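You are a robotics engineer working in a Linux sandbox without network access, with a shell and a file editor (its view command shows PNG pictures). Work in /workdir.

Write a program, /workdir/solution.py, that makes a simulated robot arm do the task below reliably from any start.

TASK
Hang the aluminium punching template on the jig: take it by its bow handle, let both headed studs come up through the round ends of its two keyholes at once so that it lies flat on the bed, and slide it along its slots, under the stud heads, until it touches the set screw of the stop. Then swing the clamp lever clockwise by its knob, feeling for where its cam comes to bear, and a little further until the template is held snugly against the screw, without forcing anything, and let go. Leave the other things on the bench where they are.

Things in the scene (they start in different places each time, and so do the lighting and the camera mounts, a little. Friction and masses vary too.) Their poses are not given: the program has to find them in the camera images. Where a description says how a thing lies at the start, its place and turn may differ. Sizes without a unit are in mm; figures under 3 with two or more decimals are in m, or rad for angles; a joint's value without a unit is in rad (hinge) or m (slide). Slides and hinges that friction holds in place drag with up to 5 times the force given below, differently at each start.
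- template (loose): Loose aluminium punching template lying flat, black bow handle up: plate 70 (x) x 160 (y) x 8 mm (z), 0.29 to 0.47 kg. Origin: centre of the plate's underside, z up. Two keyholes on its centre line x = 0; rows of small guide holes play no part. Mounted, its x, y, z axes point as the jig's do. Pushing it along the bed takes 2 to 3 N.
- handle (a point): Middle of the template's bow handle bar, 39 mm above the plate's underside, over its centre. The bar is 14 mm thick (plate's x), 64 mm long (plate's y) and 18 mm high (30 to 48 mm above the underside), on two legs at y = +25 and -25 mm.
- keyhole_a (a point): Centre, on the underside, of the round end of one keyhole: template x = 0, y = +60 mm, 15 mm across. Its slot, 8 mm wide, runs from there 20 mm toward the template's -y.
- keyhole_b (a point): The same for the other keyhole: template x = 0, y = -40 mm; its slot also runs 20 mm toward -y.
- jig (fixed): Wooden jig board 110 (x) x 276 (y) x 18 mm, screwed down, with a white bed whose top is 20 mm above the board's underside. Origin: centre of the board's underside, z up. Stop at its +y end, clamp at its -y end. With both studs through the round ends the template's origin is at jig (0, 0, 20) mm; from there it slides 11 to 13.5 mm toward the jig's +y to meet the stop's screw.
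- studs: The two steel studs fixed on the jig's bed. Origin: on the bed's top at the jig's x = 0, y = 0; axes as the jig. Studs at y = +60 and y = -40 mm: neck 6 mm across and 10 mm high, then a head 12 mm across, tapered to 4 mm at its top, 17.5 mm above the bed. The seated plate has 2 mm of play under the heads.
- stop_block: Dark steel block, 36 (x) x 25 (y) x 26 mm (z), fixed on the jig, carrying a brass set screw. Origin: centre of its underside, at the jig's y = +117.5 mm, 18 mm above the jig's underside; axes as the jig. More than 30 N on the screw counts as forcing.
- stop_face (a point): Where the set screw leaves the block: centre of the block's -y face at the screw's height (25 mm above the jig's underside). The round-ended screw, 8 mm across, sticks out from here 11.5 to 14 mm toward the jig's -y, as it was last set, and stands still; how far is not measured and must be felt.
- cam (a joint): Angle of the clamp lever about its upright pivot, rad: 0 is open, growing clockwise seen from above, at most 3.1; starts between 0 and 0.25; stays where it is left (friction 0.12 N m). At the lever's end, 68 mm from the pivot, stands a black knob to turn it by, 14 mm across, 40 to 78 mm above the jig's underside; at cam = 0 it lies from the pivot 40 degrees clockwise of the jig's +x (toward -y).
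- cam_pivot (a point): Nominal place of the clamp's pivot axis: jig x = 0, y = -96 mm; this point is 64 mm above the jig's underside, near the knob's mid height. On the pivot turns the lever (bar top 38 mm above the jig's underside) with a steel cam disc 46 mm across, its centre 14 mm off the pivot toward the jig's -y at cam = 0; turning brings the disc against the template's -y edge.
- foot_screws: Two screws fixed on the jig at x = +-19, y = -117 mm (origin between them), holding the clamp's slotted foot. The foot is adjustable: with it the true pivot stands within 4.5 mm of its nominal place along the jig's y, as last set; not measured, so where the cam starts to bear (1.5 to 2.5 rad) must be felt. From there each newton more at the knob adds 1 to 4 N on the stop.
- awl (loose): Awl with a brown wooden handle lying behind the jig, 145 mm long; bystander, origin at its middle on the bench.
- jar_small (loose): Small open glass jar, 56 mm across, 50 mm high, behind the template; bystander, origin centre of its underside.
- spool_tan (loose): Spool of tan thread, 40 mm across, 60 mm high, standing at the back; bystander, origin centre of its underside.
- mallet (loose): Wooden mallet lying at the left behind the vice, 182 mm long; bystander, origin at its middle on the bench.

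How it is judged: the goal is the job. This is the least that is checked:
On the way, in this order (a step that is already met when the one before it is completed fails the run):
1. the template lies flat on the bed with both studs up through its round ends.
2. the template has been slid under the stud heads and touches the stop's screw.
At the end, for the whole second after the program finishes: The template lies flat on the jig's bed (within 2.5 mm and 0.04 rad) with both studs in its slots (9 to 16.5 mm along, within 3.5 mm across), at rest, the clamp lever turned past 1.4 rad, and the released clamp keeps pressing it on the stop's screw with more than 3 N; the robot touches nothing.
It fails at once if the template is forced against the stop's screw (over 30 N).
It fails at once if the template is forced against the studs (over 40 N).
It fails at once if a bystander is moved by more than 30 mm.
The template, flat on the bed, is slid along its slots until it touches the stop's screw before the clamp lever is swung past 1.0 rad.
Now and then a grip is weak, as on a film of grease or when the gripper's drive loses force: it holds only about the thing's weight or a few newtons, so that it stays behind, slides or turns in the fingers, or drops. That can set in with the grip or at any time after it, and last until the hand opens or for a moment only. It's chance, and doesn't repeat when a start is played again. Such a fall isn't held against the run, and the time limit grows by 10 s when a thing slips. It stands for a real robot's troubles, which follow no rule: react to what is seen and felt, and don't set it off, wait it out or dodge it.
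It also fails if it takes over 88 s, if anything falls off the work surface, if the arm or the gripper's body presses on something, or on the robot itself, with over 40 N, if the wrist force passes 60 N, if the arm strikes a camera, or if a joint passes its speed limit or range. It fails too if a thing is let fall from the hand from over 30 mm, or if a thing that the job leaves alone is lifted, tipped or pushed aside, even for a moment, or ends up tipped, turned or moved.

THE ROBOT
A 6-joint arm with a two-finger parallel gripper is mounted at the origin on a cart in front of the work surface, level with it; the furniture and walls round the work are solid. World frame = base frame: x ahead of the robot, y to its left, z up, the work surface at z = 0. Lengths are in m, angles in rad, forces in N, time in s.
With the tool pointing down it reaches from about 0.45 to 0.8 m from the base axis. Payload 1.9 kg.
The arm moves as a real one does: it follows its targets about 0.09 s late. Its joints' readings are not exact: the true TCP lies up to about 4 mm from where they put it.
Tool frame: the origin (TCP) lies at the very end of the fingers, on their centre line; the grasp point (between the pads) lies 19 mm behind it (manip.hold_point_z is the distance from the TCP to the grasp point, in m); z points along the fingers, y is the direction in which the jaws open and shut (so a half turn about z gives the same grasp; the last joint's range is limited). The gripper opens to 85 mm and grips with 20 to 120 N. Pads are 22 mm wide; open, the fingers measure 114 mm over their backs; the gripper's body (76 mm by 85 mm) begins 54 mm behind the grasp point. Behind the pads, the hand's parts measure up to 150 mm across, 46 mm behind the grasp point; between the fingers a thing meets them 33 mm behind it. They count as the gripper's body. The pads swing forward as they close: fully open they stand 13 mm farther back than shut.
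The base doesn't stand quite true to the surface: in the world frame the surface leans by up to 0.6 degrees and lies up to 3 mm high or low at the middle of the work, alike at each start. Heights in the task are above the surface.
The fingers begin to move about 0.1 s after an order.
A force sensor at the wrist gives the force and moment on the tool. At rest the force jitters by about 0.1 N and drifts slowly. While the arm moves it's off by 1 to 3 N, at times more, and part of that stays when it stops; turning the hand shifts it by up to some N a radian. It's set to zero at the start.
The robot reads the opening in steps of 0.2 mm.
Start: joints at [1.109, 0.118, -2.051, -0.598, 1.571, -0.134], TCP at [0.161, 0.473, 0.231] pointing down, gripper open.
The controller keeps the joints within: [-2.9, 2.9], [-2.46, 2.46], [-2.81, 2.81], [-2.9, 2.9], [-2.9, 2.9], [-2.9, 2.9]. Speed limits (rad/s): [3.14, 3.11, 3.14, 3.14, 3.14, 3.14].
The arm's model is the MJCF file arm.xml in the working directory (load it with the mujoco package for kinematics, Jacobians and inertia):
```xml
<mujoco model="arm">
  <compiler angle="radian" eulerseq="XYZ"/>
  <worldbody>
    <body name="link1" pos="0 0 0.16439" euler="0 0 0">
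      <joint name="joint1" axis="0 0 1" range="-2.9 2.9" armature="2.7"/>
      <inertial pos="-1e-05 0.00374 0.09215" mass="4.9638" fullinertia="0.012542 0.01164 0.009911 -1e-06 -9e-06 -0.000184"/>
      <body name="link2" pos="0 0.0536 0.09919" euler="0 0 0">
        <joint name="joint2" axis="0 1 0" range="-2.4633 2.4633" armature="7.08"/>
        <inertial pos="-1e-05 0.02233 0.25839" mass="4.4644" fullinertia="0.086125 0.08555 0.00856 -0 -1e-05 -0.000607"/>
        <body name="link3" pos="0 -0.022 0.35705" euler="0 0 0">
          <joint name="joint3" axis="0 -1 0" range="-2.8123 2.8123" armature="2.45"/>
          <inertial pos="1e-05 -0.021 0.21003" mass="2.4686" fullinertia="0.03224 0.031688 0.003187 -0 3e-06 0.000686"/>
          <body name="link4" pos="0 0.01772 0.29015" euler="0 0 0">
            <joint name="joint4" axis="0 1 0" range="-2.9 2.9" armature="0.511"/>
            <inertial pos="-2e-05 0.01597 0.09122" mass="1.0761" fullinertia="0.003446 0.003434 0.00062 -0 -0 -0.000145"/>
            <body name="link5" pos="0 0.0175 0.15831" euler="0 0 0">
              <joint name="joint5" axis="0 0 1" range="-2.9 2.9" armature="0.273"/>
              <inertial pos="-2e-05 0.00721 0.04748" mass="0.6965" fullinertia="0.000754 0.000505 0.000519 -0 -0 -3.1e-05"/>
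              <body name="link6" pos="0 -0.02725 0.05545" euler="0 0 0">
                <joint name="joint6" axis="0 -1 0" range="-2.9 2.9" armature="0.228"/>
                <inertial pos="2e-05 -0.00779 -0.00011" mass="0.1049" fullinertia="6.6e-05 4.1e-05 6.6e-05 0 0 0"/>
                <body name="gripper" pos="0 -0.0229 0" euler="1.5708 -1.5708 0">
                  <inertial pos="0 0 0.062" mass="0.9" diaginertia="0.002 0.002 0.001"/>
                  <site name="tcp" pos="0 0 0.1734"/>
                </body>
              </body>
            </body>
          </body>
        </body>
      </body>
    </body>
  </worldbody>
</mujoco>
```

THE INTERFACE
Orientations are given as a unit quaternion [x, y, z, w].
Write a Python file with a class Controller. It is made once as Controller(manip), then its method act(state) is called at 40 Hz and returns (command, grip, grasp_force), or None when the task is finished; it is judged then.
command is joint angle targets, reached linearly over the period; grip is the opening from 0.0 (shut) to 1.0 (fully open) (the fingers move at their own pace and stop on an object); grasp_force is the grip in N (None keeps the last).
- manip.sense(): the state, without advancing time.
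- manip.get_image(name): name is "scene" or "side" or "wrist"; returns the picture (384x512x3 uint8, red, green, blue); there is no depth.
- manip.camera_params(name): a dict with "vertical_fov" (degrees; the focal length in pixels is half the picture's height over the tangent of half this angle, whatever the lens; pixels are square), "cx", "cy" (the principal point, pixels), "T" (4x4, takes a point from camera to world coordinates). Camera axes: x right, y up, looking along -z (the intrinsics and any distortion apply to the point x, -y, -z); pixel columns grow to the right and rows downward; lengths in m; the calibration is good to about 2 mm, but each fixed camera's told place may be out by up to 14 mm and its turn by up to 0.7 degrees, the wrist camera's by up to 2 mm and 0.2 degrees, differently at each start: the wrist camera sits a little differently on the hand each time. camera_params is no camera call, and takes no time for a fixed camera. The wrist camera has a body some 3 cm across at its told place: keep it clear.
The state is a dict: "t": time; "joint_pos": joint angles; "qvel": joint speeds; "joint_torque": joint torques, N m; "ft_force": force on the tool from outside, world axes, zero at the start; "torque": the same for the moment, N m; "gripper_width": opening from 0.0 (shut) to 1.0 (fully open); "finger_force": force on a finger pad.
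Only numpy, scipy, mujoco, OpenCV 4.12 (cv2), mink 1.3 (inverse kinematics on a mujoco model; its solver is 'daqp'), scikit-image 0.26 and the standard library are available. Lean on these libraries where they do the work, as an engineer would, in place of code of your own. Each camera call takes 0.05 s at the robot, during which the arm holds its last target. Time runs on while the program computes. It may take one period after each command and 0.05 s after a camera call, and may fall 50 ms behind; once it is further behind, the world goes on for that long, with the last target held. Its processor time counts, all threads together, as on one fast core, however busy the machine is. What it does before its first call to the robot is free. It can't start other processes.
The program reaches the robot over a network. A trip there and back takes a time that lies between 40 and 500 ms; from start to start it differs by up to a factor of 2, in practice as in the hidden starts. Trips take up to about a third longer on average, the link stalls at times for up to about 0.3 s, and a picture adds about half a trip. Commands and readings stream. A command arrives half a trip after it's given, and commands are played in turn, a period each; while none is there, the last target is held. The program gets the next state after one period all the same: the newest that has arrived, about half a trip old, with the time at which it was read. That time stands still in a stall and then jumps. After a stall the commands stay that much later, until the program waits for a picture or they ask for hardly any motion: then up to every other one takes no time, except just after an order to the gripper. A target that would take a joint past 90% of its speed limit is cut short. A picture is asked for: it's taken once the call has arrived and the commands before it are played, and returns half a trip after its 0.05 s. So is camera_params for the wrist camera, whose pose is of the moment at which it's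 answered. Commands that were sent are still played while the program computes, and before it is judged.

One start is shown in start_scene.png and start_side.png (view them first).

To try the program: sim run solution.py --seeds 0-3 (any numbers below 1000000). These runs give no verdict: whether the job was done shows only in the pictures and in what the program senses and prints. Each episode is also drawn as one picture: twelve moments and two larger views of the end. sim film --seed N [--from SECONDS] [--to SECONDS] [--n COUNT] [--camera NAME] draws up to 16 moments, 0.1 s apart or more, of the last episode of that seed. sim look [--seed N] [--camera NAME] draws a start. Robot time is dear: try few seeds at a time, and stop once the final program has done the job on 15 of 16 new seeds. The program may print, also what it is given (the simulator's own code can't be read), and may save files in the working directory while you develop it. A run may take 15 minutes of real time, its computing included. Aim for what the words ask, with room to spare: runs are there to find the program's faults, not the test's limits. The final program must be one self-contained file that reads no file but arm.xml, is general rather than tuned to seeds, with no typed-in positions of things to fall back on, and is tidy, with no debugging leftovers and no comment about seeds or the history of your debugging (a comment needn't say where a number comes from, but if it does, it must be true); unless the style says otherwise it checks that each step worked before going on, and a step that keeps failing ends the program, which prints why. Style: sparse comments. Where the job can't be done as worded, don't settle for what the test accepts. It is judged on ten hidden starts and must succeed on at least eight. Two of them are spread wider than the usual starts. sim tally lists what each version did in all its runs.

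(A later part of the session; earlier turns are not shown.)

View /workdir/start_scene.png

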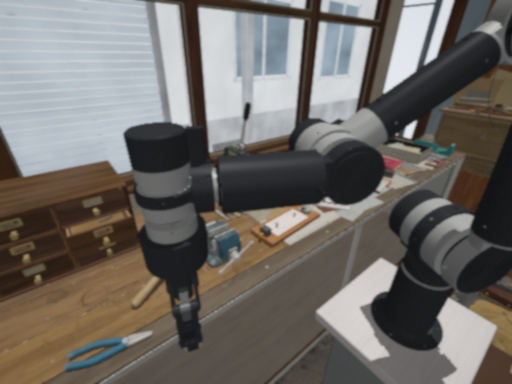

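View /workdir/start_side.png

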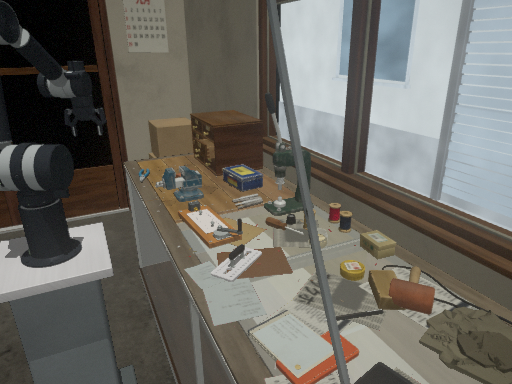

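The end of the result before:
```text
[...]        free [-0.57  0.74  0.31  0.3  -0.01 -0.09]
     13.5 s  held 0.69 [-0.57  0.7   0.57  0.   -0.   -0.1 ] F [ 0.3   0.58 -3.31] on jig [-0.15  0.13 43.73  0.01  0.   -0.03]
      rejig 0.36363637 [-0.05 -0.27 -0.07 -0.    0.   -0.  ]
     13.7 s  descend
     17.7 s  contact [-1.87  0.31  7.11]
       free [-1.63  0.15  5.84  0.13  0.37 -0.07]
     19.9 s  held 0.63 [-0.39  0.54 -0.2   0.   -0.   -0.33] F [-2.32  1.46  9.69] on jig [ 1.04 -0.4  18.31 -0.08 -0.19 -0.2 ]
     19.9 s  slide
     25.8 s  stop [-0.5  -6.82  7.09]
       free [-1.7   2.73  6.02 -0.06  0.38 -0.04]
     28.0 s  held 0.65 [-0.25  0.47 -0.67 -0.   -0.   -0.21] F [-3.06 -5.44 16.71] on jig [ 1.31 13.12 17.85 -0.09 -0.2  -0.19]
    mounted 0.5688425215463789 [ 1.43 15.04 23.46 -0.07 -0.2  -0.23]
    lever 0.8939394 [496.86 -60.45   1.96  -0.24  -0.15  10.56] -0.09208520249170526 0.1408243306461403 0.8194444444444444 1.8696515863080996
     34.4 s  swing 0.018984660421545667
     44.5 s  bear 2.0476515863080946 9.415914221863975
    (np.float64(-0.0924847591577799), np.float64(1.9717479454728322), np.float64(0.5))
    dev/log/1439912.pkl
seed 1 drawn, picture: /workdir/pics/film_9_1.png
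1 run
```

```bash
cd /workdir; cat >> dev/lib.py <<'E'
def trace(D,t0,t1,step=4):
    J=D['jig'];R=J[:3,:3]
    for st,tg,ps,j in D['log'][::step]:
        if t0<=st['t']<=t1: print(f"{st['t']:.2f}",relative(J,tg)[:3,3]*1e3,relative(J,ps)[:3,3]*1e3,'F',st['ft_force']@R,'M',st['torque']@R,f"w {st['gripper_width']*85:.1f} {st['finger_force']:.0f}")
E
dev/py "D=load();sheet(D,range(5,11),cols=3);trace(D,13.5,29.5,6)"
```

View /tmp/a.png

View /workdir/pics/film_9_1.png

```text
13.61 [ 1.55  0.34 63.44] [ 1.39  0.46 63.54] F [ 0.71  0.52 -3.44] M [ 0.01 -0.01 -0.01] w 12.7 79
13.75 [ 1.57  0.33 62.78] [ 1.37  0.47 63.46] F [ 0.7   0.59 -3.43] M [ 0.01 -0.01 -0.01] w 12.7 79
13.91 [ 1.57  0.32 60.98] [ 1.34  0.37 63.25] F [ 0.62  0.63 -3.75] M [-0.   -0.01 -0.  ] w 12.7 79
14.06 [ 1.57  0.32 59.18] [ 1.56  0.28 62.06] F [ 0.61  0.6  -3.59] M [ 0.01 -0.02 -0.01] w 12.7 79
14.20 [ 1.57  0.32 57.38] [ 1.65  0.23 60.22] F [ 0.84  0.55 -3.48] M [ 0.01 -0.   -0.01] w 12.7 79
14.36 [ 1.57  0.32 55.58] [ 1.88  0.12 58.5 ] F [ 0.05  0.48 -3.68] M [ 0.   -0.01  0.  ] w 12.7 79
14.51 [ 1.57  0.32 53.78] [ 1.73  0.2  56.75] F [ 0.38  0.75 -4.11] M [ 0.   -0.01 -0.  ] w 12.7 79
14.65 [ 1.57  0.32 51.98] [ 1.6   0.27 54.96] F [ 0.5   0.5  -3.62] M [ 0.01  0.   -0.01] w 12.7 79
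14.81 [ 1.57  0.32 50.18] [ 1.58  0.28 53.05] F [ 0.55  0.37 -3.87] M [-0.    0.   -0.01] w 12.7 79
14.96 [ 1.57  0.32 48.38] [ 1.56  0.3  51.24] F [ 0.19  0.41 -3.75] M [ 0.01 -0.   -0.01] w 12.7 79
15.11 [ 1.57  0.32 46.58] [ 1.57  0.3  49.43] F [ 0.21 -0.28 -3.45] M [ 0.02 -0.    0.  ] w 12.7 79
15.26 [ 1.57  0.32 44.78] [ 1.56  0.3  47.65] F [ 0.62  0.57 -4.25] M [-0.01 -0.01 -0.01] w 12.7 79
15.41 [ 1.57  0.32 43.28] [ 1.56  0.32 45.83] F [ 0.67  0.39 -3.67] M [ 0.01  0.01 -0.  ] w 12.7 79
15.55 [ 1.57  0.32 43.28] [ 1.55  0.32 44.13] F [ 0.32  0.48 -3.93] M [ 0.   -0.   -0.01] w 12.7 79
15.71 [ 1.57  0.32 43.28] [ 1.42  0.39 43.01] F [ 0.12  0.46 -4.  ] M [0.   0.01 0.  ] w 12.7 79
15.85 [ 1.57  0.32 43.06] [ 1.43  0.38 43.03] F [ 0.28  0.54 -3.84] M [ 0.   -0.01  0.01] w 12.7 79
16.01 [ 1.57  0.32 42.61] [ 1.45  0.38 43.04] F [ 0.17  0.44 -3.93] M [ 0. -0. -0.] w 12.7 79
16.16 [ 1.57  0.32 42.16] [ 1.74  0.25 43.28] F [ 0.41  0.29 -3.84] M [-0.   -0.01  0.  ] w 12.7 79
16.31 [ 1.57  0.32 41.71] [ 1.62  0.3  42.6 ] F [ 0.45  0.63 -3.85] M [-0.01 -0.02 -0.01] w 12.7 79
16.46 [ 1.57  0.32 41.26] [ 1.58  0.31 42.03] F [ 0.34  0.32 -3.8 ] M [-0. -0. -0.] w 12.7 79
16.60 [ 1.57  0.32 40.81] [ 1.57  0.33 41.56] F [ 0.31  0.49 -3.7 ] M [ 0.01 -0.01 -0.  ] w 12.7 79
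16.76 [ 1.57  0.32 40.36] [ 1.58  0.33 41.09] F [ 0.19  0.45 -3.55] M [ 0.01 -0.01  0.01] w 12.7 79
16.91 [ 1.57  0.32 39.91] [ 1.56  0.33 40.62] F [ 0.31  0.35 -3.8 ] M [-0. -0. -0.] w 12.7 79
17.05 [ 1.57  0.32 39.46] [ 1.57  0.34 40.2 ] F [ 0.26  0.39 -3.52] M [ 0.01  0.   -0.  ] w 12.7 79
17.21 [ 1.57  0.32 39.01] [ 1.57  0.34 39.72] F [ 0.25  0.88 -3.66] M [ 0.  0. -0.] w 12.7 79
17.36 [ 1.57  0.32 38.56] [ 1.63  0.43 39.29] F [ 0.53  0.37 -3.86] M [ 0.  0. -0.] w 12.7 79
17.51 [ 1.57  0.32 38.11] [ 1.77  0.38 39.02] F [ 0.05  0.61 -1.4 ] M [-0.06  0.02 -0.02] w 12.7 79
17.66 [ 1.57  0.32 37.66] [ 2.01  0.26 38.97] F [-1.31  1.24  4.19] M [ 0.05  0.29 -0.  ] w 12.7 80
17.80 [ 1.57  0.32 38.97] [ 2.28  0.13 38.97] F [-2.16  1.94  9.15] M [0.15 0.5  0.  ] w 12.7 81
17.96 [ 1.57  0.32 38.97] [ 2.35  0.11 38.96] F [-1.91  1.95  9.55] M [ 0.15  0.51 -0.  ] w 12.7 81
18.11 [ 1.57  0.32 38.97] [ 2.36  0.1  38.97] F [-1.87  1.95  9.72] M [0.15 0.51 0.  ] w 12.7 81
18.25 [ 1.57  0.32 38.97] [ 2.34  0.1  38.95] F [-1.85  1.85  9.75] M [0.15 0.51 0.  ] w 12.7 81
18.41 [ 1.57  0.32 38.97] [ 2.34  0.11 38.94] F [-1.93  1.84  9.75] M [ 0.15  0.51 -0.01] w 12.7 81
18.55 [ 1.57  0.32 38.97] [ 2.36  0.1  38.96] F [-1.94  1.95  9.7 ] M [ 0.15  0.52 -0.01] w 12.7 81
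18.71 [ 1.57  0.32 38.97] [ 2.35  0.09 38.95] F [-1.98  1.84  9.69] M [ 0.16  0.52 -0.01] w 12.7 81
18.86 [ 1.57  0.32 38.97] [ 2.35  0.1  38.95] F [-1.98  1.82  9.75] M [ 0.15  0.5  -0.01] w 12.7 81
19.00 [ 1.57  0.32 38.97] [ 2.35  0.1  38.95] F [-1.95  1.89  9.7 ] M [0.15 0.51 0.01] w 12.7 81
19.16 [ 1.57  0.32 38.97] [ 2.35  0.11 38.95] F [-1.95  1.87  9.72] M [ 0.15  0.52 -0.  ] w 12.7 81
19.30 [ 1.57  0.32 38.97] [ 2.35  0.12 38.95] F [-2.    1.87  9.71] M [0.16 0.52 0.  ] w 12.7 81
19.45 [ 1.57  0.32 38.97] [ 2.35  0.1  38.96] F [-1.94  1.73  9.77] M [ 0.14  0.51 -0.  ] w 12.7 81
19.61 [ 1.57  0.32 38.97] [ 2.36  0.11 38.96] F [-1.97  1.84  9.74] M [0.16 0.51 0.01] w 12.7 81
20.00 [ 1.57  0.92 38.97] [ 2.36  0.1  38.96] F [-1.95  1.92  9.7 ] M [ 0.16  0.5  -0.01] w 12.7 81
20.15 [ 1.57  1.82 38.97] [ 2.36  0.1  38.96] F [-2.03  1.77  9.67] M [0.15 0.51 0.01] w 12.7 81
20.31 [ 1.57  2.72 38.97] [ 2.36  0.11 38.96] F [-1.98  1.84  9.63] M [0.15 0.51 0.02] w 12.7 81
20.46 [ 1.57  3.62 38.97] [ 2.44  0.36 38.96] F [ 0.12 -1.92  7.36] M [-0.47  0.17  0.  ] w 12.7 80
20.61 [ 1.57  4.52 38.97] [ 2.52  0.97 38.94] F [-0.25 -3.6  13.1 ] M [-0.68  0.16 -0.01] w 12.7 81
20.76 [ 1.57  5.42 38.97] [ 2.63  1.75 38.96] F [-0.19 -3.67 13.28] M [-0.68  0.14 -0.01] w 12.7 81
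20.91 [ 1.57  6.32 38.97] [ 2.7   2.59 38.95] F [-0.26 -3.78 13.57] M [-0.71  0.15 -0.01] w 12.7 81
21.05 [ 1.57  7.22 38.97] [ 2.67  3.52 38.96] F [ 0.49 -3.39 12.25] M [-0.66  0.01 -0.  ] w 12.7 81
21.21 [ 1.57  8.12 38.97] [ 2.65  4.47 38.95] F [ 0.63 -3.55 12.09] M [-0.67  0.02 -0.  ] w 12.7 81
21.36 [ 1.57  9.02 38.97] [ 2.66  5.37 38.96] F [ 0.34 -3.25 12.28] M [-0.68  0.03 -0.  ] w 12.7 81
21.51 [ 1.57  9.32 38.97] [ 2.67  6.28 38.97] F [ 0.2  -3.06 12.34] M [-0.66  0.03 -0.01] w 12.7 81
21.66 [ 1.57  9.32 38.97] [ 2.63  6.96 38.96] F [-0.03 -3.85 12.75] M [-0.8   0.12 -0.04] w 12.7 81
21.81 [ 1.57  9.32 38.97] [ 2.64  7.   38.98] F [ 0.04 -4.01 12.69] M [-0.78  0.09 -0.03] w 12.7 81
21.95 [ 1.57  9.62 38.97] [ 2.62  7.   38.96] F [ 0.07 -3.91 12.6 ] M [-0.78  0.1  -0.04] w 12.7 81
22.11 [ 1.57  9.92 38.97] [ 2.63  7.   38.97] F [ 0.04 -3.87 12.58] M [-0.79  0.09 -0.05] w 12.7 81
22.25 [ 1.57 10.22 38.97] [ 2.62  7.2  38.97] F [-0.55 -4.55 13.56] M [-0.88  0.25 -0.07] w 12.7 81
22.41 [ 1.57 10.52 38.97] [ 2.57  7.42 38.96] F [-1.88 -5.12 14.94] M [-0.98  0.46 -0.05] w 12.7 81
22.56 [ 1.57 10.82 38.97] [ 2.51  7.74 38.97] F [-1.89 -4.69 14.33] M [-0.91  0.44 -0.06] w 12.7 81
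22.71 [ 1.57 11.12 38.97] [ 2.44  8.08 38.96] F [-2.67 -4.44 14.84] M [-0.91  0.57 -0.07] w 12.7 81
22.86 [ 1.57 11.42 38.97] [ 2.42  8.37 38.94] F [-2.67 -4.37 15.71] M [-0.92  0.6  -0.07] w 12.7 82
23.01 [ 1.57 11.72 38.97] [ 2.42  8.7  38.96] F [-3.07 -4.12 15.56] M [-0.87  0.69 -0.08] w 12.7 82
23.15 [ 1.57 12.02 38.97] [ 2.42  8.93 38.96] F [-3.56 -4.26 16.11] M [-0.9   0.77 -0.07] w 12.7 82
23.30 [ 1.57 12.32 38.97] [ 2.45  9.19 38.97] F [-3.61 -4.42 16.66] M [-0.95  0.83 -0.06] w 12.7 82
23.46 [ 1.57 12.62 38.97] [ 2.44  9.45 38.95] F [-3.94 -4.7  17.1 ] M [-0.97  0.9  -0.07] w 12.7 82
23.60 [ 1.57 12.92 38.97] [ 2.44  9.82 38.98] F [-2.77 -4.07 15.13] M [-0.87  0.65 -0.08] w 12.7 81
23.76 [ 1.57 13.22 38.97] [ 2.43 10.19 38.96] F [-2.9  -4.27 15.39] M [-0.88  0.64 -0.08] w 12.7 82
23.91 [ 1.57 13.52 38.97] [ 2.43 10.49 38.96] F [-3.08 -4.23 14.57] M [-0.86  0.68 -0.08] w 12.7 82
24.06 [ 1.57 13.82 38.97] [ 2.45 10.81 38.97] F [-3.04 -4.33 14.93] M [-0.9   0.7  -0.08] w 12.7 82
24.21 [ 1.57 14.12 38.97] [ 2.46 11.05 38.98] F [-3.46 -4.54 15.78] M [-0.92  0.77 -0.08] w 12.7 82
24.35 [ 1.57 14.42 38.97] [ 2.47 11.3  38.97] F [-3.82 -4.83 16.47] M [-0.94  0.82 -0.07] w 12.7 82
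24.50 [ 1.57 14.72 38.97] [ 2.47 11.56 38.97] F [-3.95 -4.7  16.67] M [-0.98  0.88 -0.07] w 12.7 82
24.66 [ 1.57 15.02 38.97] [ 2.44 11.95 38.96] F [-2.76 -4.14 14.74] M [-0.87  0.65 -0.07] w 12.7 81
24.81 [ 1.57 15.32 38.97] [ 2.46 12.29 38.98] F [-2.96 -4.25 15.37] M [-0.88  0.66 -0.08] w 12.7 82
24.96 [ 1.57 15.62 38.97] [ 2.44 12.6  38.97] F [-2.78 -4.38 15.54] M [-0.89  0.63 -0.08] w 12.7 82
25.11 [ 1.57 15.92 38.97] [ 2.46 12.92 38.98] F [-2.74 -4.34 15.24] M [-0.88  0.69 -0.08] w 12.7 82
25.26 [ 1.57 16.22 38.97] [ 2.47 13.18 38.97] F [-3.13 -4.41 15.94] M [-0.92  0.76 -0.08] w 12.7 82
25.40 [ 1.57 16.37 38.97] [ 2.48 13.42 38.98] F [-3.51 -4.6  16.36] M [-0.93  0.81 -0.07] w 12.7 82
25.56 [ 1.57 16.37 38.97] [ 2.49 13.68 38.98] F [-3.7  -4.79 16.66] M [-0.96  0.86 -0.07] w 12.7 82
25.71 [ 1.57 16.37 38.97] [ 2.48 13.71 38.98] F [-3.63 -4.77 16.77] M [-0.96  0.86 -0.07] w 12.7 82
25.86 [ 1.57 13.73 38.97] [ 2.48 13.71 38.96] F [-3.76 -4.8  16.69] M [-0.98  0.86 -0.07] w 12.7 82
26.01 [ 1.57 13.73 38.97] [ 2.47 13.71 38.95] F [-3.72 -4.73 16.72] M [-0.98  0.86 -0.07] w 12.7 82
26.16 [ 1.57 13.73 38.97] [ 2.48 13.71 38.97] F [-3.94 -4.91 16.69] M [-0.95  0.87 -0.17] w 12.7 82
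26.31 [ 1.57 13.73 38.97] [ 2.48 13.71 38.98] F [-3.97 -4.88 16.71] M [-0.95  0.87 -0.16] w 12.7 82
26.45 [ 1.57 13.73 38.97] [ 2.48 13.72 38.97] F [-4.01 -4.89 16.73] M [-0.96  0.87 -0.17] w 12.7 82
26.60 [ 1.57 13.73 38.97] [ 2.46 13.71 38.96] F [-3.96 -4.84 16.73] M [-0.95  0.87 -0.16] w 12.7 82
26.76 [ 1.57 13.73 38.97] [ 2.49 13.72 38.98] F [-3.96 -4.84 16.68] M [-0.96  0.87 -0.16] w 12.7 82
26.91 [ 1.57 13.73 38.97] [ 2.49 13.71 38.98] F [-3.94 -4.91 16.73] M [-0.95  0.86 -0.17] w 12.7 82
27.05 [ 1.57 13.73 38.97] [ 2.48 13.72 38.97] F [-3.97 -4.84 16.81] M [-0.95  0.86 -0.17] w 12.7 82
27.21 [ 1.57 13.73 38.97] [ 2.48 13.72 38.97] F [-3.98 -4.94 16.61] M [-0.96  0.87 -0.16] w 12.7 82
27.36 [ 1.57 13.73 38.97] [ 2.48 13.73 38.97] F [-3.94 -4.91 16.73] M [-0.95  0.86 -0.16] w 12.7 82
27.51 [ 1.57 13.73 38.97] [ 2.48 13.72 38.97] F [-3.86 -4.88 16.72] M [-0.96  0.87 -0.17] w 12.7 82
27.66 [ 1.57 13.73 38.97] [ 2.48 13.71 38.98] F [-4.05 -4.91 16.63] M [-0.97  0.86 -0.16] w 12.7 82
28.05 [ 1.57 13.73 38.97] [ 2.48 13.73 38.97] F [-3.85 -4.82 16.72] M [-0.96  0.87 -0.17] w 12.7 82
28.21 [ 1.57 13.73 38.97] [ 2.48 13.72 38.97] F [-3.85 -4.82 16.75] M [-0.95  0.87 -0.17] w 12.7 82
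28.35 [ 1.57 13.73 38.97] [ 2.36 13.94 38.75] F [0.78 0.42 0.14] M [ 0.02 -0.01 -0.01] w 28.3 0
28.51 [ 1.57 13.73 38.97] [ 1.69 14.23 38.06] F [0.62 0.12 0.32] M [ 0. -0.  0.] w 40.0 0
28.65 [ 1.57 13.71 42.11] [ 1.6  14.28 38.22] F [0.22 0.12 0.04] M [-0.   -0.   -0.01] w 40.0 0
28.81 [ 1.62 13.65 58.04] [ 1.59 14.26 39.04] F [ 0.82  0.19 -0.27] M [-0.    0.   -0.01] w 40.0 0
28.95 [ 1.69 13.53 86.07] [ 0.87 14.56 45.59] F [ 0.39  0.4  -0.62] M [-0.01  0.01 -0.01] w 40.0 0
29.11 [  1.76  13.4  116.93] [-1.12 15.36 67.07] F [ 0.85  0.37 -1.55] M [ 0.    0.01 -0.01] w 40.0 0
29.26 [  1.82  13.3  139.7 ] [-0.7  15.08 98.25] F [ 0.34  0.93 -0.36] M [ 0.01 -0.01 -0.01] w 40.0 0
29.40 [  1.84  13.27 148.52] [  0.16  14.63 126.54] F [0.46 1.47 0.05] M [-0.    0.   -0.01] w 40.0 0
```

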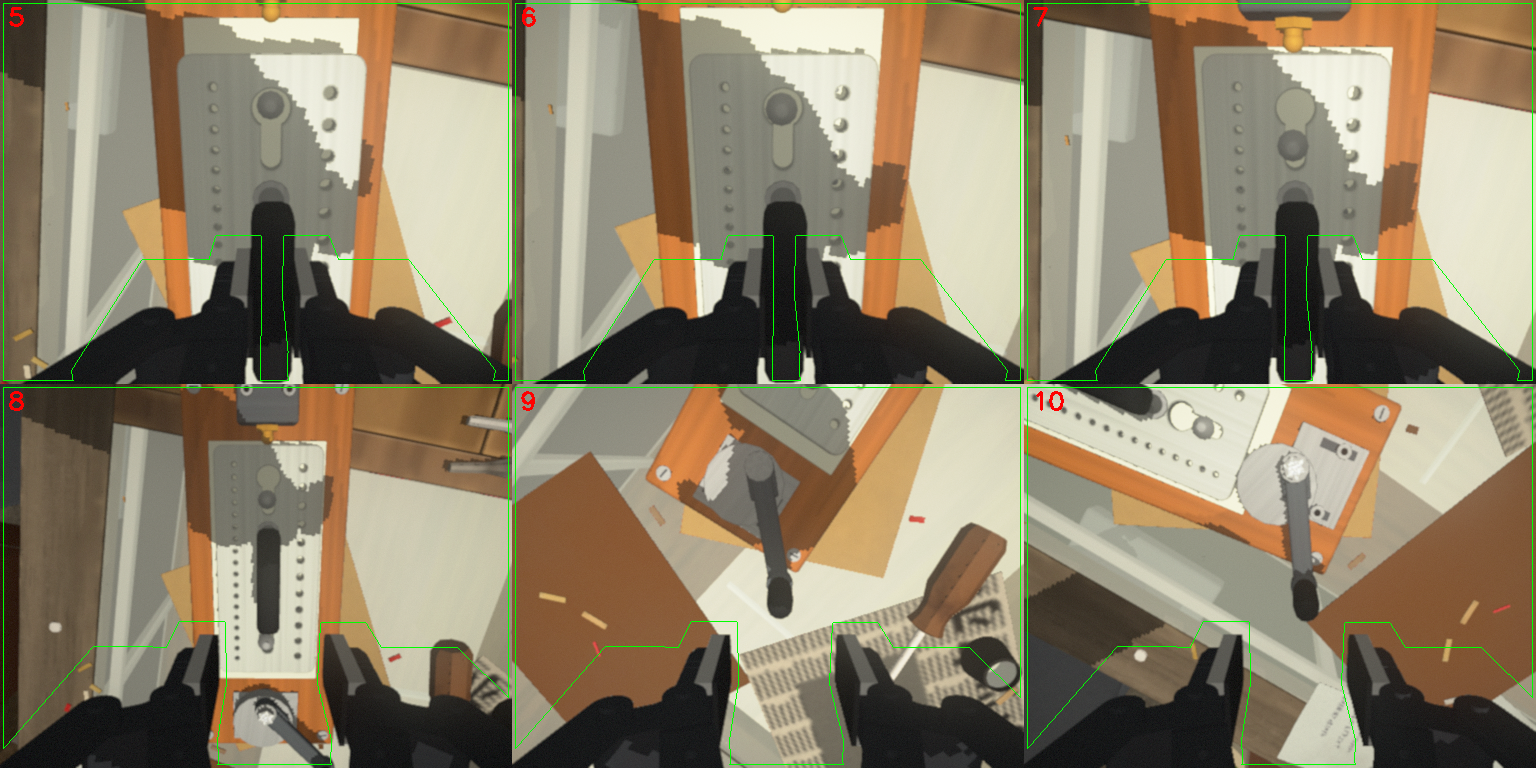

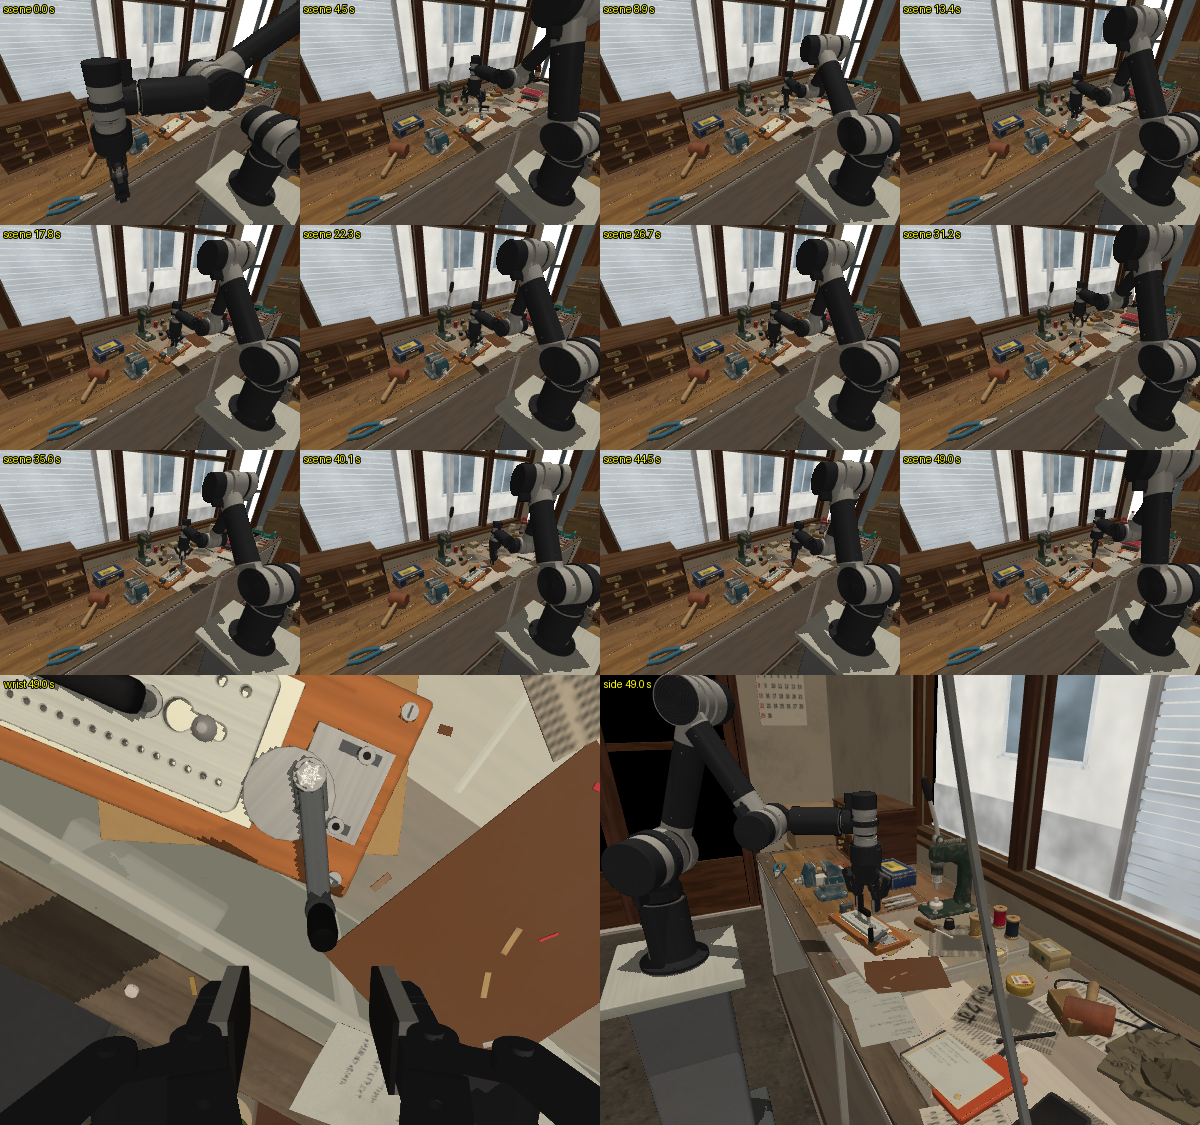

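```bash
cd /workdir; cat >> dev/lib.py <<'E'
def ctrace(D,t0,t1,step=4):
    J,pv,rest=D['dbg']
    for st,tg,ps,j in D['log'][::step]:
        if t0<=st['t']<=t1:
            a=[relative(J,T)[:2,3]-[0,pv] for T in (tg,ps)];an=[wrap(LEVER_OPEN-np.arctan2(p[1],p[0])-1.5)+1.5 for p in a]
            r=a[1]/np.linalg.norm(a[1]);F=(st['ft_force']-rest)@J[:3,:3]
            print(f"{st['t']:.2f} cmd {an[0]:.3f} meas {an[1]:.3f} r {np.linalg.norm(a[1])*1e3:.1f} Ft {F[:2]@[-r[1],r[0]]:.2f} Fr {F[:2]@r:.2f} Fz {F[2]:.2f} Mz {st['torque'][2]:.2f} w {st['gripper_width']*85:.1f} {st['finger_force']:.1f}")
E
dev/py "D=load();ctrace(D,34,42.5,8);ctrace(D,42.5,46.5,3);sheet(D,[9,10],cols=2,k=1.6)"
```

```text
34.12 cmd 0.141 meas 0.140 r 67.9 Ft 0.09 Fr -0.11 Fz -0.06 Mz -0.02 w 40.0 0.0
34.32 cmd 0.141 meas 0.140 r 67.9 Ft 0.05 Fr 0.06 Fz -0.01 Mz -0.02 w 19.0 0.0
34.52 cmd 0.142 meas 0.140 r 67.9 Ft 0.06 Fr -0.01 Fz 0.09 Mz -0.02 w 19.0 0.0
34.72 cmd 0.153 meas 0.140 r 67.9 Ft 0.07 Fr 0.00 Fz 0.03 Mz -0.02 w 19.0 0.0
34.92 cmd 0.183 meas 0.140 r 67.7 Ft -0.10 Fr 0.10 Fz 0.12 Mz -0.01 w 19.0 0.0
35.11 cmd 0.237 meas 0.144 r 67.0 Ft 0.23 Fr -0.33 Fz 0.32 Mz -0.02 w 19.0 0.0
35.32 cmd 0.316 meas 0.193 r 66.8 Ft 5.19 Fr 0.18 Fz -1.80 Mz -0.01 w 19.0 2.4
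35.52 cmd 0.421 meas 0.274 r 67.1 Ft 5.76 Fr 3.48 Fz -4.51 Mz -0.05 w 19.0 2.8
35.71 cmd 0.545 meas 0.372 r 67.2 Ft 5.22 Fr 3.10 Fz -3.52 Mz -0.05 w 19.0 2.8
35.91 cmd 0.684 meas 0.494 r 67.2 Ft 5.44 Fr 2.41 Fz -3.69 Mz -0.04 w 19.0 2.8
36.12 cmd 0.830 meas 0.639 r 67.2 Ft 4.64 Fr 2.64 Fz -4.80 Mz -0.03 w 19.0 2.8
36.32 cmd 0.977 meas 0.787 r 67.2 Ft 5.65 Fr 2.78 Fz -5.20 Mz -0.04 w 19.0 2.8
36.52 cmd 1.116 meas 0.937 r 67.2 Ft 5.29 Fr 2.40 Fz -5.04 Mz -0.02 w 19.0 2.8
36.72 cmd 1.240 meas 1.081 r 67.2 Ft 5.38 Fr 1.64 Fz -4.67 Mz -0.01 w 19.0 2.7
36.92 cmd 1.344 meas 1.211 r 67.3 Ft 4.83 Fr 1.71 Fz -4.96 Mz -0.02 w 19.0 2.7
37.11 cmd 1.424 meas 1.317 r 67.2 Ft 5.01 Fr 0.45 Fz -5.36 Mz -0.00 w 19.0 2.6
37.32 cmd 1.478 meas 1.407 r 67.2 Ft 4.51 Fr 0.24 Fz -4.78 Mz -0.00 w 19.0 2.5
37.52 cmd 1.508 meas 1.468 r 67.2 Ft 4.93 Fr 0.01 Fz -4.25 Mz 0.01 w 19.0 2.4
37.71 cmd 1.519 meas 1.502 r 67.4 Ft 4.22 Fr -1.07 Fz -4.01 Mz 0.01 w 19.0 2.3
37.92 cmd 1.524 meas 1.516 r 67.6 Ft 4.13 Fr -1.83 Fz -3.39 Mz 0.03 w 19.0 2.2
38.11 cmd 1.540 meas 1.518 r 67.7 Ft 4.16 Fr -1.77 Fz -3.34 Mz 0.02 w 19.0 2.2
38.31 cmd 1.556 meas 1.533 r 67.7 Ft 4.79 Fr -1.53 Fz -3.45 Mz 0.01 w 19.0 2.2
38.51 cmd 1.572 meas 1.549 r 67.7 Ft 4.43 Fr -1.82 Fz -3.27 Mz 0.03 w 19.0 2.2
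38.72 cmd 1.588 meas 1.566 r 67.7 Ft 4.17 Fr -2.11 Fz -2.84 Mz 0.03 w 19.0 2.2
38.92 cmd 1.604 meas 1.582 r 67.7 Ft 4.32 Fr -1.91 Fz -3.46 Mz 0.02 w 19.0 2.2
39.11 cmd 1.620 meas 1.598 r 67.7 Ft 4.09 Fr -2.48 Fz -3.19 Mz 0.03 w 19.0 2.2
39.31 cmd 1.636 meas 1.614 r 67.7 Ft 3.99 Fr -2.11 Fz -3.39 Mz 0.04 w 19.0 2.2
39.52 cmd 1.652 meas 1.630 r 67.7 Ft 4.23 Fr -2.16 Fz -3.07 Mz 0.02 w 19.0 2.2
39.72 cmd 1.668 meas 1.646 r 67.8 Ft 3.85 Fr -2.45 Fz -3.25 Mz 0.02 w 19.0 2.2
39.85 cmd 1.684 meas 1.656 r 67.8 Ft 3.79 Fr -1.88 Fz -3.34 Mz 0.03 w 19.0 2.2
40.12 cmd 1.700 meas 1.671 r 67.9 Ft 3.92 Fr -2.20 Fz -2.91 Mz 0.03 w 19.0 2.2
40.32 cmd 1.716 meas 1.685 r 68.0 Ft 4.04 Fr -1.90 Fz -2.70 Mz 0.03 w 19.0 2.2
40.51 cmd 1.732 meas 1.699 r 68.0 Ft 4.22 Fr -2.14 Fz -2.64 Mz 0.03 w 19.0 2.2
40.71 cmd 1.748 meas 1.714 r 68.2 Ft 4.29 Fr -1.97 Fz -2.50 Mz 0.03 w 19.0 2.2
40.91 cmd 1.764 meas 1.729 r 68.3 Ft 4.37 Fr -2.46 Fz -1.58 Mz 0.03 w 19.0 2.2
41.12 cmd 1.780 meas 1.744 r 68.4 Ft 4.41 Fr -2.48 Fz -1.61 Mz 0.03 w 19.0 2.2
41.32 cmd 1.796 meas 1.758 r 68.6 Ft 4.01 Fr -2.48 Fz -1.50 Mz 0.04 w 19.0 2.2
41.52 cmd 1.812 meas 1.773 r 68.7 Ft 4.41 Fr -2.36 Fz -1.07 Mz 0.03 w 19.0 2.2
41.72 cmd 1.828 meas 1.787 r 68.9 Ft 4.00 Fr -2.07 Fz -1.19 Mz 0.03 w 19.0 2.2
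41.91 cmd 1.844 meas 1.800 r 69.1 Ft 4.07 Fr -2.29 Fz -0.92 Mz 0.03 w 19.0 2.1
42.12 cmd 1.860 meas 1.815 r 69.3 Ft 4.61 Fr -2.16 Fz -0.83 Mz 0.02 w 19.0 2.1
42.32 cmd 1.876 meas 1.829 r 69.6 Ft 4.48 Fr -2.56 Fz -0.47 Mz 0.03 w 19.0 2.1
42.51 cmd 1.892 meas 1.842 r 69.8 Ft 4.32 Fr -2.54 Fz -0.76 Mz 0.03 w 19.0 2.1
42.59 cmd 1.898 meas 1.847 r 69.9 Ft 3.98 Fr -2.33 Fz -0.55 Mz 0.03 w 19.0 2.1
42.67 cmd 1.904 meas 1.852 r 70.0 Ft 4.02 Fr -2.27 Fz -0.64 Mz 0.03 w 19.0 2.1
42.74 cmd 1.910 meas 1.857 r 70.1 Ft 4.09 Fr -2.07 Fz -0.56 Mz 0.03 w 19.0 2.1
42.82 cmd 1.916 meas 1.862 r 70.2 Ft 4.42 Fr -2.00 Fz -0.70 Mz 0.02 w 19.0 2.1
42.88 cmd 1.922 meas 1.867 r 70.3 Ft 4.24 Fr -1.84 Fz -0.84 Mz 0.03 w 19.0 2.1
42.97 cmd 1.928 meas 1.872 r 70.5 Ft 4.50 Fr -2.18 Fz -0.66 Mz 0.03 w 19.0 2.1
43.04 cmd 1.934 meas 1.877 r 70.6 Ft 4.40 Fr -2.09 Fz -0.23 Mz 0.02 w 19.0 2.1
43.12 cmd 1.940 meas 1.882 r 70.7 Ft 3.86 Fr -1.92 Fz -0.45 Mz 0.03 w 19.0 2.1
43.19 cmd 1.946 meas 1.887 r 70.8 Ft 3.91 Fr -2.46 Fz -0.40 Mz 0.03 w 19.0 2.1
43.27 cmd 1.952 meas 1.892 r 70.9 Ft 4.11 Fr -2.19 Fz -0.35 Mz 0.03 w 19.0 2.1
43.34 cmd 1.958 meas 1.897 r 70.9 Ft 4.23 Fr -1.55 Fz -0.22 Mz 0.02 w 19.0 2.2
43.41 cmd 1.964 meas 1.902 r 70.9 Ft 4.39 Fr -1.95 Fz -0.31 Mz 0.02 w 19.0 2.1
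43.49 cmd 1.970 meas 1.908 r 70.9 Ft 4.90 Fr -2.10 Fz -0.35 Mz 0.02 w 19.0 2.3
43.57 cmd 1.976 meas 1.914 r 70.9 Ft 4.82 Fr -1.72 Fz -0.60 Mz 0.02 w 19.0 2.3
43.64 cmd 1.982 meas 1.919 r 70.9 Ft 5.18 Fr -1.87 Fz -0.72 Mz 0.02 w 19.0 2.4
43.72 cmd 1.988 meas 1.925 r 70.8 Ft 5.45 Fr -1.83 Fz -0.78 Mz 0.01 w 19.0 2.5
43.78 cmd 1.994 meas 1.929 r 70.8 Ft 5.43 Fr -2.13 Fz -0.98 Mz 0.02 w 19.0 2.6
43.86 cmd 2.000 meas 1.935 r 70.8 Ft 6.05 Fr -2.09 Fz -1.04 Mz 0.01 w 19.0 2.8
43.94 cmd 2.006 meas 1.940 r 70.8 Ft 6.12 Fr -1.67 Fz -1.02 Mz 0.02 w 19.0 3.0
44.02 cmd 2.012 meas 1.945 r 70.8 Ft 6.45 Fr -2.03 Fz -1.32 Mz 0.02 w 19.0 3.2
44.08 cmd 2.018 meas 1.950 r 70.8 Ft 7.14 Fr -2.09 Fz -1.75 Mz 0.01 w 19.0 3.3
44.17 cmd 2.024 meas 1.956 r 70.7 Ft 7.38 Fr -2.46 Fz -2.12 Mz 0.01 w 19.0 3.6
44.24 cmd 2.030 meas 1.960 r 70.7 Ft 7.54 Fr -2.80 Fz -2.95 Mz 0.00 w 19.0 3.8
44.31 cmd 2.036 meas 1.965 r 70.7 Ft 8.07 Fr -3.09 Fz -3.46 Mz 0.03 w 19.0 4.0
44.39 cmd 2.042 meas 1.971 r 70.7 Ft 8.37 Fr -2.86 Fz -3.34 Mz 0.03 w 19.0 4.2
44.47 cmd 2.048 meas 1.976 r 70.7 Ft 9.19 Fr -3.41 Fz -3.42 Mz 0.04 w 19.0 4.5
44.53 cmd 2.048 meas 1.980 r 70.7 Ft 9.82 Fr -3.61 Fz -4.49 Mz 0.02 w 19.0 4.6
44.62 cmd 2.048 meas 1.985 r 70.7 Ft 10.10 Fr -3.82 Fz -4.84 Mz 0.03 w 19.0 4.8
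44.69 cmd 2.048 meas 1.990 r 70.6 Ft 10.52 Fr -3.76 Fz -5.64 Mz 0.03 w 19.0 5.1
44.76 cmd 2.048 meas 1.994 r 70.6 Ft 11.41 Fr -3.65 Fz -5.73 Mz 0.03 w 19.0 5.5
44.84 cmd 2.048 meas 1.997 r 70.6 Ft 11.09 Fr -3.76 Fz -5.24 Mz 0.02 w 19.0 5.3
44.91 cmd 2.048 meas 1.997 r 70.6 Ft 11.07 Fr -3.74 Fz -5.05 Mz 0.02 w 19.0 5.3
44.99 cmd 2.048 meas 1.997 r 70.6 Ft 11.02 Fr -3.62 Fz -5.06 Mz 0.04 w 19.0 5.3
45.06 cmd 2.048 meas 1.997 r 70.6 Ft 11.06 Fr -3.71 Fz -5.12 Mz 0.03 w 19.0 5.3
45.14 cmd 2.048 meas 1.997 r 70.6 Ft 11.07 Fr -3.83 Fz -5.09 Mz 0.03 w 19.0 5.3
45.21 cmd 2.048 meas 1.997 r 70.6 Ft 11.05 Fr -3.72 Fz -5.04 Mz 0.02 w 19.0 5.3
45.28 cmd 2.048 meas 1.997 r 70.6 Ft 11.01 Fr -3.75 Fz -5.00 Mz 0.02 w 19.0 5.3
45.37 cmd 2.048 meas 1.997 r 70.6 Ft 11.06 Fr -3.80 Fz -5.00 Mz 0.03 w 19.0 5.3
45.43 cmd 2.048 meas 1.997 r 70.6 Ft 11.07 Fr -3.66 Fz -5.09 Mz 0.02 w 19.0 5.3
45.52 cmd 2.048 meas 1.997 r 70.6 Ft 11.09 Fr -3.75 Fz -5.19 Mz 0.01 w 19.0 5.3
45.59 cmd 2.048 meas 1.997 r 70.6 Ft 11.05 Fr -3.83 Fz -5.09 Mz 0.03 w 19.0 5.3
45.66 cmd 2.048 meas 1.997 r 70.6 Ft 11.09 Fr -3.76 Fz -5.10 Mz 0.02 w 19.0 5.3
45.74 cmd 2.048 meas 1.998 r 70.6 Ft 4.25 Fr -0.93 Fz -2.33 Mz 0.03 w 20.5 1.9
45.82 cmd 2.048 meas 2.011 r 71.0 Ft 0.19 Fr 1.26 Fz 0.09 Mz 0.00 w 31.1 0.0
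45.89 cmd 2.048 meas 2.022 r 70.7 Ft -0.23 Fr 1.67 Fz -0.17 Mz 0.00 w 39.6 0.0
45.97 cmd 2.048 meas 2.028 r 69.9 Ft -0.13 Fr 1.25 Fz 0.09 Mz -0.01 w 40.0 0.0
46.04 cmd 2.048 meas 2.034 r 69.3 Ft 0.02 Fr 1.39 Fz -0.08 Mz -0.00 w 40.0 0.0
46.12 cmd 2.047 meas 2.039 r 68.9 Ft -0.19 Fr 1.01 Fz -0.26 Mz 0.00 w 40.0 0.0
46.19 cmd 2.047 meas 2.042 r 68.5 Ft 0.04 Fr 1.57 Fz -0.37 Mz -0.00 w 40.0 0.0
46.27 cmd 2.047 meas 2.043 r 68.3 Ft 0.16 Fr 1.41 Fz 0.02 Mz 0.01 w 40.0 0.0
46.34 cmd 2.046 meas 2.050 r 68.4 Ft 0.27 Fr 1.23 Fz -0.62 Mz -0.01 w 40.0 0.0
46.42 cmd 2.045 meas 2.061 r 68.7 Ft -0.82 Fr 1.12 Fz -0.81 Mz 0.00 w 40.0 0.0
46.49 cmd 2.045 meas 2.072 r 69.1 Ft -0.45 Fr 1.51 Fz 0.30 Mz 0.00 w 40.0 0.0
```

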